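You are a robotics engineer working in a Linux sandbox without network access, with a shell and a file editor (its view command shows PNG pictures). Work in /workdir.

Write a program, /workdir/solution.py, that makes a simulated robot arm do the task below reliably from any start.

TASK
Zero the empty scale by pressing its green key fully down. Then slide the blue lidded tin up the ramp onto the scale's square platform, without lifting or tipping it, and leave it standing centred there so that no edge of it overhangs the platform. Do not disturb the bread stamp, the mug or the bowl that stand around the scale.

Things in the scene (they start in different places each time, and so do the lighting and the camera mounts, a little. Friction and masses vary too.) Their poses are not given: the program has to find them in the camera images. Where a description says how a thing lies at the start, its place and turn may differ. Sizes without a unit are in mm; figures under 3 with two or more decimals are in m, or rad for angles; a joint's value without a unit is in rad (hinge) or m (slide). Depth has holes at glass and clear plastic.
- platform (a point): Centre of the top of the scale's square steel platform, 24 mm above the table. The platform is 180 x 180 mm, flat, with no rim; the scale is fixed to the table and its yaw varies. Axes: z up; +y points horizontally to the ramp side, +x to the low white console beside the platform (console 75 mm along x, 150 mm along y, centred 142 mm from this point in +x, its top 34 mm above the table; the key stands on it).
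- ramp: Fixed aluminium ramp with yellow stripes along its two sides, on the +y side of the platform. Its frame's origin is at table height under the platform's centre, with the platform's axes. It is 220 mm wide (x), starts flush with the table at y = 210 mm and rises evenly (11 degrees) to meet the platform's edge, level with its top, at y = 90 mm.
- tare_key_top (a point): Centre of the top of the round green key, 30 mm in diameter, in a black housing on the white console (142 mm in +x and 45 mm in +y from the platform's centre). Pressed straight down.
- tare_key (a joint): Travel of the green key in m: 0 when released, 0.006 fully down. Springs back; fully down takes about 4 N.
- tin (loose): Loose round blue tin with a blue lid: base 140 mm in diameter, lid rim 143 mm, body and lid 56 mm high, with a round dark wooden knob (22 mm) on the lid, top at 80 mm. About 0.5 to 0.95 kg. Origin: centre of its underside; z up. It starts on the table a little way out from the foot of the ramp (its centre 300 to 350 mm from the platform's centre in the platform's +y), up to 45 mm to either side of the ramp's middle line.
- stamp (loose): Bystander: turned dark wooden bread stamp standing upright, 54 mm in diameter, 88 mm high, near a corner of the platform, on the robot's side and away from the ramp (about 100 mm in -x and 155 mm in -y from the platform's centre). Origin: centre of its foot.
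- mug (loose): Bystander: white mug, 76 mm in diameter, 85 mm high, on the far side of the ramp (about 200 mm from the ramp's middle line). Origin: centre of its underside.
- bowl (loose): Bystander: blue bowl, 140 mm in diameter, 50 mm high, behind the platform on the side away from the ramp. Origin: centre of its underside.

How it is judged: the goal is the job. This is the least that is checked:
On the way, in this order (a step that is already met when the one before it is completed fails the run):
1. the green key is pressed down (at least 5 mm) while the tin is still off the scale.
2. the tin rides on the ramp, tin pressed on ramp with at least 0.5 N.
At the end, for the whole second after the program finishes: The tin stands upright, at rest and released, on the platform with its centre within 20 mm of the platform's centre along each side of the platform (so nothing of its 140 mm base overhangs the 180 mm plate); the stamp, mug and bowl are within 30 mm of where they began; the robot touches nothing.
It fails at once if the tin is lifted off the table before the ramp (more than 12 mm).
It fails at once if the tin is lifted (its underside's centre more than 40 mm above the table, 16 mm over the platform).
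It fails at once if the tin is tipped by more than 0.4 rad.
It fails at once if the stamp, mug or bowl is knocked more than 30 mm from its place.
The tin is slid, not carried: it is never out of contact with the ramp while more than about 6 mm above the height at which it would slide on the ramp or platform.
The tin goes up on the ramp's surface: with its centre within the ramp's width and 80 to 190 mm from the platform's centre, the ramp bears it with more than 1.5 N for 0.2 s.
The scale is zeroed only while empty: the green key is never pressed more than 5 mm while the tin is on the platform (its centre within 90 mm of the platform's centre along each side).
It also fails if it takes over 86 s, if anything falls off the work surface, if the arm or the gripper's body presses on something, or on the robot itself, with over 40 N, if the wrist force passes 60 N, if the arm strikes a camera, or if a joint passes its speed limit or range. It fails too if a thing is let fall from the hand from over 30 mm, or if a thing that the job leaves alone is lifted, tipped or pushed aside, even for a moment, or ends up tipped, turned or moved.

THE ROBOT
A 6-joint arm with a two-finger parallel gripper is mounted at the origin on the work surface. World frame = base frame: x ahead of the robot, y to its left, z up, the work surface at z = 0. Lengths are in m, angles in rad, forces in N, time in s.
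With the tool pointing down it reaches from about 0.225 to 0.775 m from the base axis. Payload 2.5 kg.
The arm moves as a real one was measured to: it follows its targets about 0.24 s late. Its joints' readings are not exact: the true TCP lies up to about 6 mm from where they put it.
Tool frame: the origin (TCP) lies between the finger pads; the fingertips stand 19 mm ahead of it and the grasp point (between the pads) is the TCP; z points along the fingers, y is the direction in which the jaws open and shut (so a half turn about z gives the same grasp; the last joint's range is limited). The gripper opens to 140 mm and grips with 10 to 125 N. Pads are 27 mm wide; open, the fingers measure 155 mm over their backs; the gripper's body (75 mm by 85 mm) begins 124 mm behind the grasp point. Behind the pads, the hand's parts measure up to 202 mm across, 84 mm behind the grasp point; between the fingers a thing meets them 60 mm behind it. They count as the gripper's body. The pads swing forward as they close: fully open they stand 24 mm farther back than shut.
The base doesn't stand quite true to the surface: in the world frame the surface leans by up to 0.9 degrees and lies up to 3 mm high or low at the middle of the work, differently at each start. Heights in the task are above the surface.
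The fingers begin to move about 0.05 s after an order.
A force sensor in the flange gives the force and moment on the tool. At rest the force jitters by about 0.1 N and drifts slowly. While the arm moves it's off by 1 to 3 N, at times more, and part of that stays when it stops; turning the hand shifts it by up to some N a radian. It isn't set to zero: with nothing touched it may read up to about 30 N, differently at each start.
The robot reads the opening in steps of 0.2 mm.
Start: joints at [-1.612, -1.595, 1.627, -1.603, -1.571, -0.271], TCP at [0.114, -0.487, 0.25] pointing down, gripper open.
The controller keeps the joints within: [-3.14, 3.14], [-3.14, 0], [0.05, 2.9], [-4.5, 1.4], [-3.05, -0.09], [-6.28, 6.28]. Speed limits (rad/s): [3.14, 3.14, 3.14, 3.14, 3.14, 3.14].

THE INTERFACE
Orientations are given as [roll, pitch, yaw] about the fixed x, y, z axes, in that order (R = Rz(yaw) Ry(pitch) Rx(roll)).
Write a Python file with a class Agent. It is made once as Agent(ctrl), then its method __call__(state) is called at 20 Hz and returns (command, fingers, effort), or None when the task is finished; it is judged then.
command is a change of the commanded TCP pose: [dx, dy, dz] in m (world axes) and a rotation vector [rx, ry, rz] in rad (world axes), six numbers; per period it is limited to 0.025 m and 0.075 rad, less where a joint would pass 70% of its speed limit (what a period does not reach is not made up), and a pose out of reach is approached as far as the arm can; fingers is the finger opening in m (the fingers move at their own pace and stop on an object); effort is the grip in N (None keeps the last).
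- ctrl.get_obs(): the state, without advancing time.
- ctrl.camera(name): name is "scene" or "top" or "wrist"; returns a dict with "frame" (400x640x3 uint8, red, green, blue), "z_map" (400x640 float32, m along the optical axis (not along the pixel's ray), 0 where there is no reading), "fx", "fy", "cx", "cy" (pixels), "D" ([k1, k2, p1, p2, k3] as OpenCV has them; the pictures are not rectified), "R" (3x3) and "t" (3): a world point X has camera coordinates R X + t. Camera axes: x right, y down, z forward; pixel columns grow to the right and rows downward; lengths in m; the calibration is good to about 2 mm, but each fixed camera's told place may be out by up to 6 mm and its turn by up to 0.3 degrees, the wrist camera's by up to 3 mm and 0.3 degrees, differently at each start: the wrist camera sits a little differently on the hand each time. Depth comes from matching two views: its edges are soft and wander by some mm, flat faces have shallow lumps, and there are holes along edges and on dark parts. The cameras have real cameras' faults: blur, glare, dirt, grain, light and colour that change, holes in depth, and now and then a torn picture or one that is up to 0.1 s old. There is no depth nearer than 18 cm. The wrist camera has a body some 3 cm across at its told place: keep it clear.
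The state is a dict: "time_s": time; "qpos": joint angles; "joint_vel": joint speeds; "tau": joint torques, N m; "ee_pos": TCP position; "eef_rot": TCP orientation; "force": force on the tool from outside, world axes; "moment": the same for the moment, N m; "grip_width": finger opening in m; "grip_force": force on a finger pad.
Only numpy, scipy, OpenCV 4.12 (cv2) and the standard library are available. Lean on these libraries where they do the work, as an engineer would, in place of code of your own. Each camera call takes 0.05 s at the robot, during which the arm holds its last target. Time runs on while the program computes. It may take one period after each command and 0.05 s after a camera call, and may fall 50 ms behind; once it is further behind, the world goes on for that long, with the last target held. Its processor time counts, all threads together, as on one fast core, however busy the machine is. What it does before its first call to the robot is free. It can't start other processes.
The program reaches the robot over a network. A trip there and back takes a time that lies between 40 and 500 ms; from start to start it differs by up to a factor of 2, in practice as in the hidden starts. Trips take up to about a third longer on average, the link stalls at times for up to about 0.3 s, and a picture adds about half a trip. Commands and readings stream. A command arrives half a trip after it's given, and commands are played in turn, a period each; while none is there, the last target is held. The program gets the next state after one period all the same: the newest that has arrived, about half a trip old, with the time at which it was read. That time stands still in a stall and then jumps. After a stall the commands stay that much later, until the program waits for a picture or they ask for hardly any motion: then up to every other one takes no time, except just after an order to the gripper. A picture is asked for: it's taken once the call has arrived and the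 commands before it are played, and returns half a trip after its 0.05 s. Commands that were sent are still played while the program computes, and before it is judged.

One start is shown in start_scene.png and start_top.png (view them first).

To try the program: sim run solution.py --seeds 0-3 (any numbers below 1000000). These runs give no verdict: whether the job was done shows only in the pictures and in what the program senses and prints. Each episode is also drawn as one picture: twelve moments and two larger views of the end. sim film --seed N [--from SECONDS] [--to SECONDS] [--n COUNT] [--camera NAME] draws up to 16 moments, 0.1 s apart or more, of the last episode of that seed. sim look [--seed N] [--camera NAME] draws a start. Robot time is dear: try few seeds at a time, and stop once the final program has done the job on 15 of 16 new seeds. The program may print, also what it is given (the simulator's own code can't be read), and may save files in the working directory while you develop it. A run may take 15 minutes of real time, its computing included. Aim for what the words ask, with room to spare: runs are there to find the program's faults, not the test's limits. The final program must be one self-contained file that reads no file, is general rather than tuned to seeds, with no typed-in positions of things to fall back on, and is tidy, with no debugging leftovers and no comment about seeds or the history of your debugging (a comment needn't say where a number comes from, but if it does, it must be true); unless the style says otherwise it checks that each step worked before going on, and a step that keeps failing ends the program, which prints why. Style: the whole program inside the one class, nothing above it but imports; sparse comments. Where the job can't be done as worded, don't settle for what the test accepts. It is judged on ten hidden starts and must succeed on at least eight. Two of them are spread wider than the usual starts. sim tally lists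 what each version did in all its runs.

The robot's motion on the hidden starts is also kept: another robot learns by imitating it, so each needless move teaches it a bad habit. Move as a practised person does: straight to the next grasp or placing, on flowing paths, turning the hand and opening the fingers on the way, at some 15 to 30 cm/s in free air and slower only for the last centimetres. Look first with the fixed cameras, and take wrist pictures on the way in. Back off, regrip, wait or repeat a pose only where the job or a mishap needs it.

View /workdir/start_scene.png

View /workdir/start_top.png

```bash
cd /workdir; ls -la; sim --help; sim run --help; sim film --help; sim look --help; python -V; nproc
```

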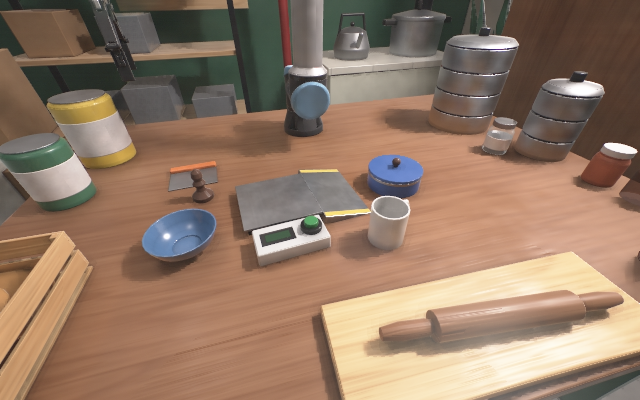

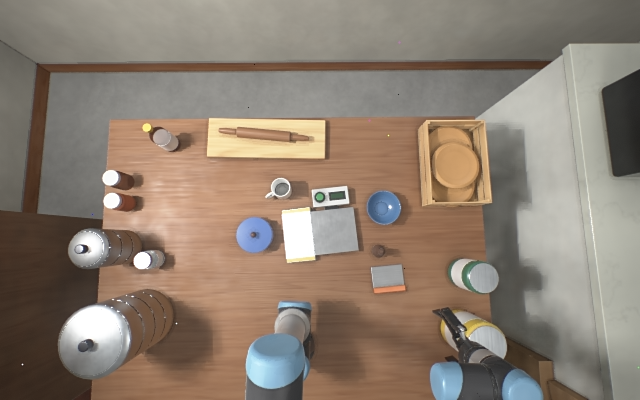

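```text
total 572
drwxr-xr-x  3 agent agent   4096 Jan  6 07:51 .
drwxr-xr-x 23 root  root    4096 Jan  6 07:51 ..
drwxr-xr-x  2 agent agent   4096 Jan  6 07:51 pics
-rw-r--r--  1 agent agent 310772 Jan  1  1970 start_scene.png
-rw-r--r--  1 agent agent 259420 Jan  1  1970 start_top.png
usage: sim [-h] {run,look,film,tally} ...

positional arguments:
  {run,look,film,tally}

options:
  -h, --help            show this help message and exit
usage: sim run [-h] [--seeds SEEDS] [--film] program

positional arguments:
  program

options:
  -h, --help     show this help message and exit
  --seeds SEEDS
  --film
usage: sim film [-h] [--seed SEED] [--from START] [--to STOP] [--n N]
                [--camera CAMERA]

options:
  -h, --help       show this help message and exit
  --seed SEED
  --from START
  --to STOP
  --n N
  --camera CAMERA
usage: sim look [-h] [--seed SEED] [--camera CAMERA]

options:
  -h, --help       show this help message and exit
  --seed SEED
  --camera CAMERA
Python 3.13.15
4
```

```bash
cd /workdir; mkdir -p data; cat > cap.py <<'E'
import numpy as np, pickle, time, os
class Agent:
    def __init__(s, ctrl):
        s.c=ctrl
    def __call__(s, st):
        d={'st':st}
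        for n in ('scene','top','wrist'):
            d[n]=s.c.camera(n)
            print(n, s.c.get_obs()['time_s'])
        k=len(os.listdir('/workdir/data'))
        pickle.dump(d,open(f'/workdir/data/c{k}.pkl','wb'))
        print(k,st)
        for n in ('scene','top','wrist'):
            print({a:b for a,b in d[n].items() if a not in('frame','z_map')})
        return None
E
sim run cap.py --seeds 0-3; ls data pics
```

```text
seed 0: ran (1.92 s)
  peaks (forces smoothed over 0.04 s; joint_speed as a share of its limit): {'wrist_N': 0.02, 'joint_speed': 0.0}
  printed:
    scene 0.15
    top 0.375
    wrist 0.575
    2 {'time_s': 0.0, 'qpos': array([-1.612296, -1.5945  ,  1.6272  , -1.6035  , -1.5708  , -0.271308]), 'joint_vel': array([-4.88808457e-06, -9.45219523e-05, -1.41199918e-03, -8.75000560e-04,
           -9.66891831e-04, -3.96194710e-05]), 'tau': array([-1.10808370e-01, -2.24071109e+01, -2.37130865e+01, -2.64285810e+00,
            8.11708237e-03,  1.53861939e-03]), 'ee_pos': array([ 0.11389801, -0.48686307,  0.25019886]), 'eef_rot': array([ 3.14158813e+00, -2.55445470e-06, -1.34098800e+00]), 'force': array([ 2.94527907,  4.81158119, -8.00522422]), 'moment': array([ 0.16677684, -0.02261793,  0.0483317 ]), 'grip_force': 0.0, 'grip_width': 0.140008}
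    {'fx': 273.99999999999994, 'fy': 273.99999999999994, 'cx': 319.5, 'cy': 199.5, 'D': array([-0.0076,  0.0103,  0.    ,  0.    ,  0.    ]), 'R': array([[ 0.2287328 ,  0.97339966,  0.01320665],
           [ 0.62294621, -0.13593009, -0.77036422],
           [-0.74807708,  0.1844346 , -0.6374673 ]]), 't': array([-0.03798341, -0.30637734,  1.07479382])}
    {'fx': 291.0111111111112, 'fy': 291.0111111111112, 'cx': 317.72777777777776, 'cy': 204.23333333333332, 'D': array([0., 0., 0., 0., 0.]), 'R': array([[-0.00733962, -0.99995304, -0.00632888],
           [-0.99372239,  0.00800015, -0.11158772],
           [ 0.11163311,  0.00547014, -0.99373443]]), 't': array([-0.09888423,  0.56247071,  1.14524543])}
    {'fx': 268.5133333333333, 'fy': 268.5133333333333, 'cx': 319.5, 'cy': 199.5, 'D': array([0., 0., 0., 0., 0.]), 'R': array([[-9.73824055e-01, -2.27303050e-01,  1.82511294e-04],
           [-2.20375533e-01,  9.44340924e-01,  2.44243411e-01],
           [-5.56896252e-02,  2.37809888e-01, -9.69713939e-01]]), 't': array([0.01762984, 0.45249755, 0.58322171])}
seed 1: ran (1.85 s)
  peaks (forces smoothed over 0.04 s; joint_speed as a share of its limit): {'wrist_N': 0.03, 'joint_speed': 0.0}
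  printed:
    scene 0.1417
    top 0.325
    wrist 0.5083
    3 {'time_s': 0.0, 'qpos': array([-1.612296, -1.5945  ,  1.6272  , -1.6035  , -1.5708  , -0.271296]), 'joint_vel': array([-0.00014543,  0.00035209, -0.00150212,  0.00059549,  0.00102713,
            0.00087397]), 'tau': array([ 3.16956432e-01, -2.28287442e+01, -2.36837202e+01, -2.62333664e+00,
            3.47386606e-02,  3.60032829e-03]), 'ee_pos': array([ 0.11389801, -0.48686307,  0.25019886]), 'eef_rot': array([ 3.14158813e+00, -2.55450898e-06, -1.34100000e+00]), 'force': array([ 0.48189892, -5.19252096, -2.08059232]), 'moment': array([ 0.01253973, -0.0015541 ,  0.01641161]), 'grip_force': 0.0, 'grip_width': 0.140008}
    {'fx': 273.99999999999994, 'fy': 273.99999999999994, 'cx': 319.5, 'cy': 199.5, 'D': array([-0.0076,  0.0103,  0.    ,  0.    ,  0.    ]), 'R': array([[ 0.28686628,  0.95796281,  0.00387093],
           [ 0.5632772 , -0.16540469, -0.80954313],
           [-0.77487195,  0.23441103, -0.58704764]]), 't': array([-0.08070104, -0.27910107,  1.0723416 ])}
    {'fx': 291.0111111111112, 'fy': 291.0111111111112, 'cx': 317.72777777777776, 'cy': 204.23333333333332, 'D': array([0., 0., 0., 0., 0.]), 'R': array([[-2.00861157e-02, -9.99796107e-01, -2.07178145e-03],
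           [-9.93858049e-01,  2.01922842e-02, -1.08804637e-01],
           [ 1.08824287e-01, -1.26405867e-04, -9.94060993e-01]]), 't': array([-0.07691113,  0.55961149,  1.16635411])}
    {'fx': 268.5133333333333, 'fy': 268.5133333333333, 'cx': 319.5, 'cy': 199.5, 'D': array([0., 0., 0., 0., 0.]), 'R': array([[-9.73823970e-01, -2.27303415e-01,  1.82507484e-04],
           [-2.20375886e-01,  9.44340834e-01,  2.44243439e-01],
           [-5.56897169e-02,  2.37809895e-01, -9.69713932e-01]]), 't': array([0.01762981, 0.45249675, 0.58322482])}
seed 2: ran (1.82 s, 0.05 s of it while the program computed)
  peaks (forces smoothed over 0.04 s; joint_speed as a share of its limit): {'wrist_N': 0.03, 'joint_speed': 0.0}
  printed:
    scene 0.1667
    top 0.3167
    wrist 0.4833
    1 {'time_s': 0.0, 'qpos': array([-1.612296, -1.5945  ,  1.6272  , -1.6035  , -1.5708  , -0.271296]), 'joint_vel': array([-4.71893184e-04, -5.26958173e-04,  9.10229587e-04,  4.12005720e-05,
            8.63323862e-04, -1.25274461e-03]), 'tau': array([-2.11066824e-01, -2.23210138e+01, -2.37190499e+01, -2.64703917e+00,
            3.02394778e-03, -2.79550398e-03]), 'ee_pos': array([ 0.11389801, -0.48686307,  0.25019886]), 'eef_rot': array([ 3.14158813e+00, -2.55450898e-06, -1.34100000e+00]), 'force': array([-0.22780346, -1.48084486, -7.0310069 ]), 'moment': array([ 0.02467982, -0.1082765 ,  0.02274855]), 'grip_force': 0.0, 'grip_width': 0.140008}
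    {'fx': 273.99999999999994, 'fy': 273.99999999999994, 'cx': 319.5, 'cy': 199.5, 'D': array([-0.0076,  0.0103,  0.    ,  0.    ,  0.    ]), 'R': array([[ 0.20343455,  0.97906423, -0.00690022],
           [ 0.6150417 , -0.13327342, -0.77714986],
           [-0.76179924,  0.15385521, -0.62927775]]), 't': array([-0.01147838, -0.31790454,  1.08132677])}
    {'fx': 291.0111111111112, 'fy': 291.0111111111112, 'cx': 317.72777777777776, 'cy': 204.23333333333332, 'D': array([0., 0., 0., 0., 0.]), 'R': array([[ 0.01448276, -0.99976487,  0.01613833],
           [-0.99275546, -0.0163028 , -0.11904125],
           [ 0.11927636, -0.01429737, -0.99275815]]), 't': array([-0.11064283,  0.56192853,  1.16292537])}
    {'fx': 268.5133333333333, 'fy': 268.5133333333333, 'cx': 319.5, 'cy': 199.5, 'D': array([0., 0., 0., 0., 0.]), 'R': array([[-9.73824051e-01, -2.27303068e-01,  1.82499743e-04],
           [-2.20375547e-01,  9.44340893e-01,  2.44243518e-01],
           [-5.56896428e-02,  2.37809993e-01, -9.69713912e-01]]), 't': array([0.017626  , 0.45249111, 0.58322919])}
seed 3: ran (1.77 s)
  peaks (forces smoothed over 0.04 s; joint_speed as a share of its limit): {'wrist_N': 0.02, 'joint_speed': 0.0}
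  printed:
    scene 0.125
    top 0.2833
    wrist 0.4333
    0 {'time_s': 0.0, 'qpos': array([-1.612296, -1.5945  ,  1.6272  , -1.6035  , -1.5708  , -0.271296]), 'joint_vel': array([-0.00011467,  0.00067611,  0.00022822,  0.00037843, -0.00013705,
           -0.000485  ]), 'tau': array([-4.09173865e-01, -2.25611861e+01, -2.37035239e+01, -2.63205912e+00,
           -1.90142232e-02, -5.65648874e-04]), 'ee_pos': array([ 0.11389801, -0.48686307,  0.25019886]), 'eef_rot': array([ 3.14158813e+00, -2.55450898e-06, -1.34100000e+00]), 'force': array([2.4551828 , 0.3952194 , 1.02051642]), 'moment': array([-0.00743889, -0.03096921,  0.0232574 ]), 'grip_force': 0.0, 'grip_width': 0.140008}
    {'fx': 273.99999999999994, 'fy': 273.99999999999994, 'cx': 319.5, 'cy': 199.5, 'D': array([-0.0076,  0.0103,  0.    ,  0.    ,  0.    ]), 'R': array([[ 0.23115212,  0.97291623,  0.00164531],
           [ 0.62228437, -0.14654621, -0.76895147],
           [-0.74788425,  0.17876861, -0.63930503]]), 't': array([-0.03083786, -0.32506251,  1.07780803])}
    {'fx': 291.0111111111112, 'fy': 291.0111111111112, 'cx': 317.72777777777776, 'cy': 204.23333333333332, 'D': array([0., 0., 0., 0., 0.]), 'R': array([[ 0.0234972 , -0.99965124, -0.01205349],
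           [-0.99458453, -0.02215374, -0.10154223],
           [ 0.10123978,  0.01437418, -0.99475821]]), 't': array([-0.0892674 ,  0.53840411,  1.17326639])}
    {'fx': 268.5133333333333, 'fy': 268.5133333333333, 'cx': 319.5, 'cy': 199.5, 'D': array([0., 0., 0., 0., 0.]), 'R': array([[-9.73824005e-01, -2.27303263e-01,  1.82479722e-04],
           [-2.20375755e-01,  9.44340908e-01,  2.44243272e-01],
           [-5.56896158e-02,  2.37809748e-01, -9.69713974e-01]]), 't': array([0.01762846, 0.45249576, 0.58322292])}
4 run
data:
c0.pkl
c1.pkl
c2.pkl
c3.pkl

pics:
```

```bash
cd /workdir; cat > viz.py <<'E'
import numpy as np, cv2, pickle, sys
def cloud(c):
    h,w=c['z_map'].shape
    K=np.array([[c['fx'],0,c['cx']],[0,c['fy'],c['cy']],[0,0,1]])
    uv=np.stack(np.meshgrid(np.arange(w),np.arange(h)),-1).reshape(-1,1,2).astype(np.float32)
    n=cv2.undistortPoints(uv,K,c['D']).reshape(h,w,2)
    z=c['z_map']
    P=np.dstack([n*z[...,None],z])
    return (P-c['t'])@c['R']
if __name__=='__main__':
    rows=[]
    for k in range(4):
        d=pickle.load(open(f'data/c{k}.pkl','rb'))
        r=[]
        for n,(x0,y0,w,h) in (('top',(210,150,220,150)),('scene',(130,130,330,170))):
            c=d[n];P=cloud(c)
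            z=cv2.applyColorMap(np.clip((P[...,2]+.02)/.11*255,0,255).astype(np.uint8),cv2.COLORMAP_TURBO); z[c['z_map']==0]=0
            for im in (c['frame'][...,::-1],z):
                r.append(cv2.resize(im[y0:y0+h,x0:x0+w],(int(w*300/h),300),interpolation=cv2.INTER_NEAREST))
        rows.append(np.hstack(r))
    cv2.imwrite('pics/a.png',np.vstack(rows))
E
python viz.py; sim look --seed 0 --camera wrist; ls pics
```

View /workdir/pics/a.png

```text
picture: /workdir/pics/look_1.png
a.png
look_1.png
```

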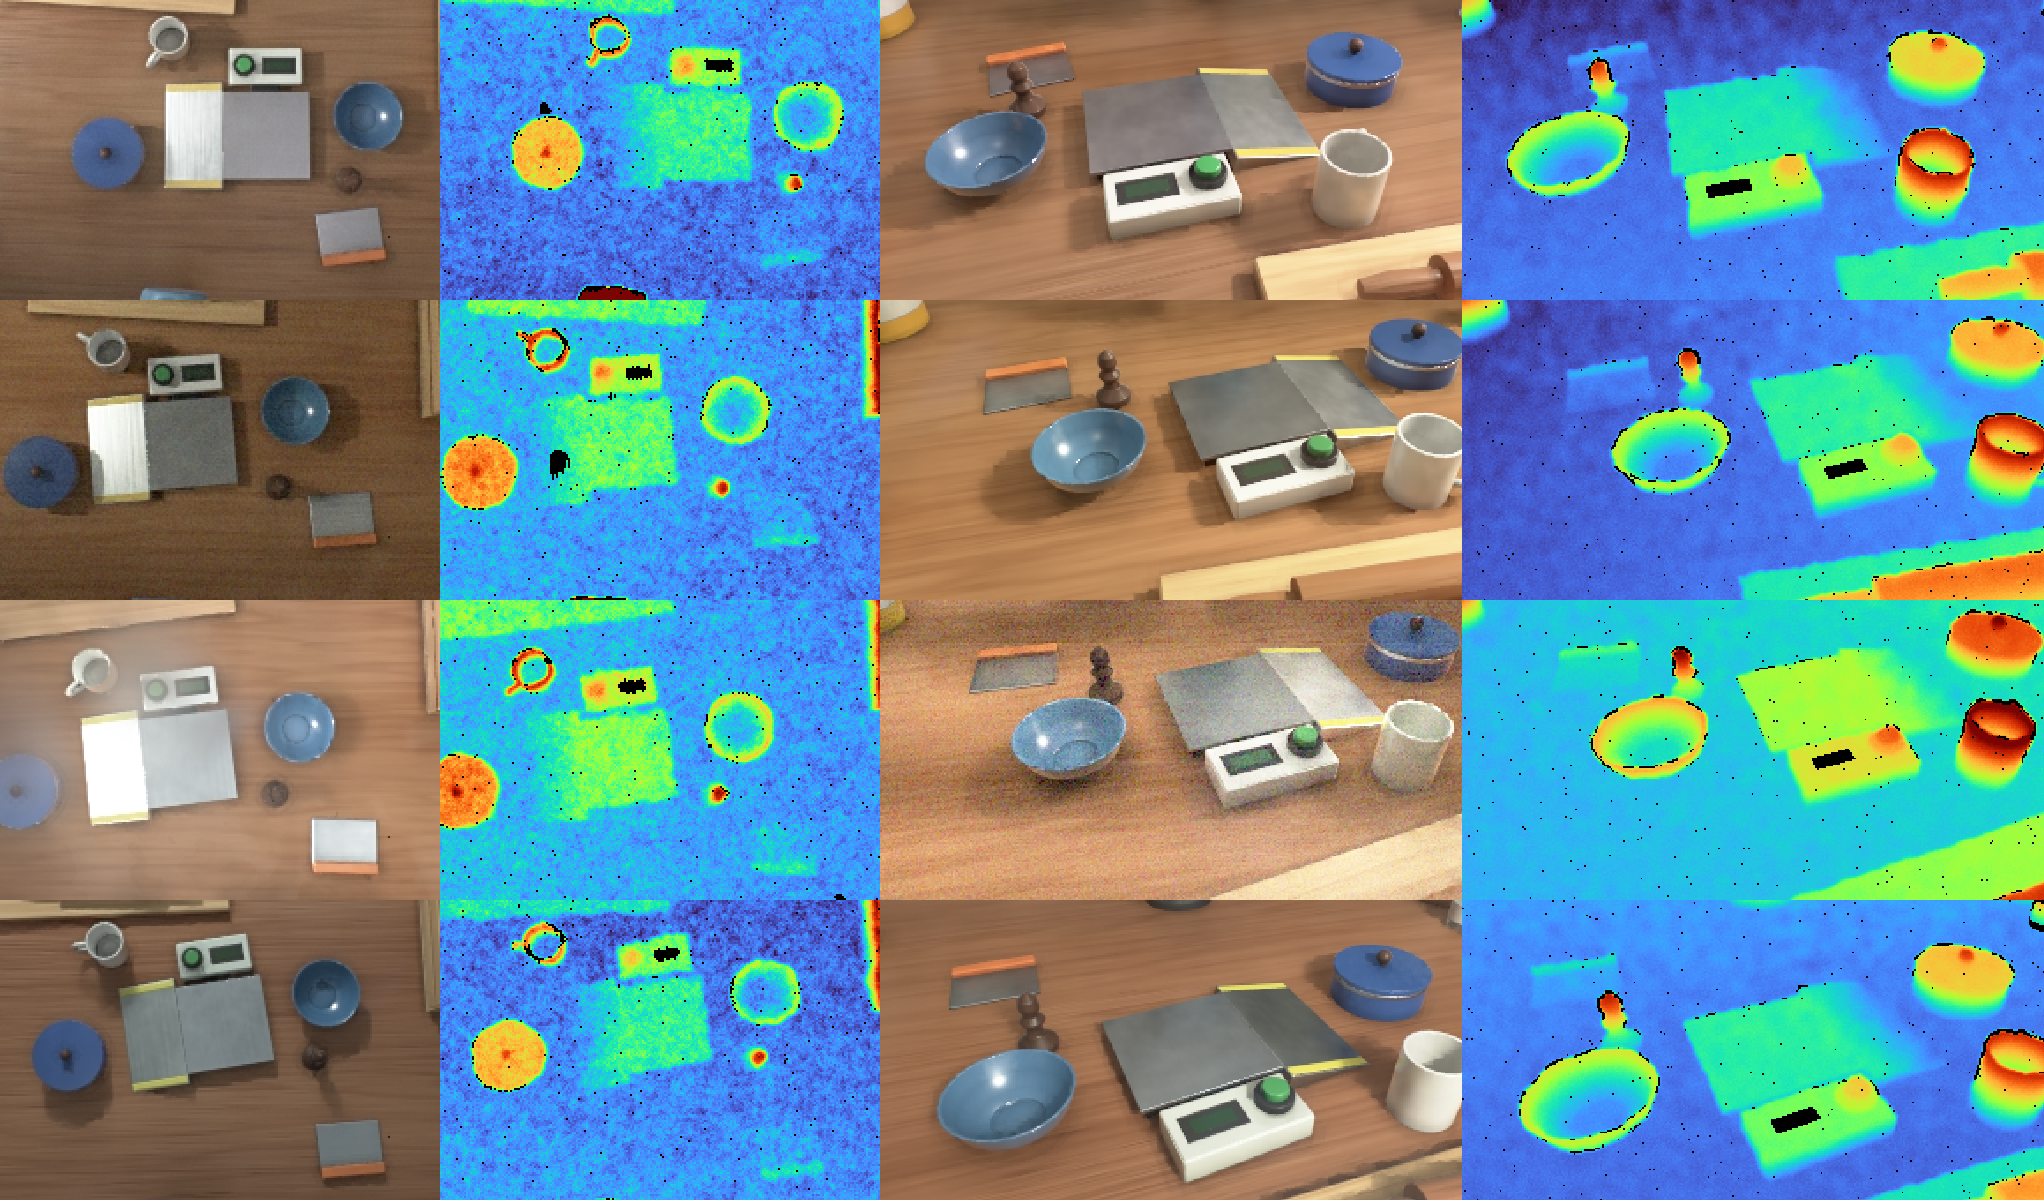

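View /workdir/pics/look_1.png

```bash
cd /workdir; cat > v2.py <<'E'
from viz import *
from scipy.spatial.transform import Rotation as Ro
np.set_printoptions(precision=4,suppress=True)
for k in range(4):
    d=pickle.load(open(f'data/c{k}.pkl','rb'))
    for n in ('scene','top','wrist'):
        c=d[n];P=cloud(c)[c['z_map']>0]
        m=(np.abs(P[:,2])<.04)
        if n!='wrist': m&=(P[:,0]>.2)&(P[:,0]<.8)&(np.abs(P[:,1])<.45)
        Q=P[m]; A=np.c_[Q[:,:2]-[.5,0],np.ones(len(Q))]; p=np.array([0,0,np.median(Q[:,2])])
        for t in (.012,.008,.006,.005,.005):
            i=np.abs(A@p-Q[:,2])<t; p=np.linalg.lstsq(A[i],Q[i,2],rcond=None)[0]
        print(k,n,-c['R'].T@c['t'],p,np.std((A@p-Q[:,2])[i]))
    st=d['st'];Rt=Ro.from_euler('xyz',st['eef_rot']).as_matrix();c=d['wrist']
    print(Rt.T@(-c['R'].T@c['t']-st['ee_pos']));print(Rt.T@c['R'].T)
E
python v2.py
```

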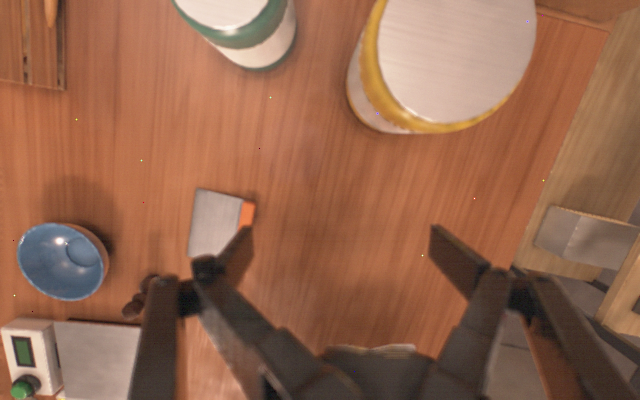

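```text
0 scene [ 1.0155 -0.2103  0.4391] [ 0.0153  0.0022 -0.0054] 0.0013072074326553355
0 top [ 0.4188 -0.0942  1.2207] [ 0.0131 -0.0002 -0.0009] 0.0026079111204773877
0 wrist [ 0.1494 -0.562   0.455 ] [ 0.0129 -0.0025 -0.0034] 0.001127264735337007
[ 0.0812 -0.0174 -0.2048]
[[-0.0005 -0.9697 -0.2442]
 [ 1.     -0.0005  0.0001]
 [-0.0002 -0.2442  0.9697]]
1 scene [ 1.0216 -0.1975  0.4333] [ 0.0015  0.0154 -0.0019] 0.0013414015177356717
1 top [ 0.4208 -0.0848  1.2232] [0.0061 0.0102 0.004 ] 0.0025945565267455686
1 wrist [ 0.1494 -0.562   0.455 ] [-0.0035  0.0009 -0.0037] 0.0011206384087399546
[ 0.0812 -0.0174 -0.2048]
[[-0.0005 -0.9697 -0.2442]
 [ 1.     -0.0005  0.0001]
 [-0.0002 -0.2442  0.9697]]
2 scene [ 1.0036 -0.2029  0.4496] [-0.0058  0.0117  0.0123] 0.00128506189682463
2 top [ 0.4304 -0.1096  1.2002] [-0.0011  0.0098  0.006 ] 0.0025811411833272318
2 wrist [ 0.1494 -0.562   0.455 ] [-0.0005  0.0013  0.0035] 0.0010949106781189405
[ 0.0812 -0.0174 -0.2048]
[[-0.0005 -0.9697 -0.2442]
 [ 1.     -0.0005  0.0001]
 [-0.0002 -0.2442  0.9697]]
3 scene [ 1.0113 -0.2202  0.4039] [-0.0126  0.0018 -0.0028] 0.0013183895658239742
3 top [ 0.4277 -0.088   1.2202] [-0.014   0.0032 -0.0019] 0.0025890066648022545
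3 wrist [ 0.1494 -0.562   0.455 ] [-0.0155 -0.0083  0.0002] 0.0010945793020679766
[ 0.0812 -0.0174 -0.2048]
[[-0.0005 -0.9697 -0.2442]
 [ 1.     -0.0005  0.0001]
 [-0.0002 -0.2442  0.9697]]
```

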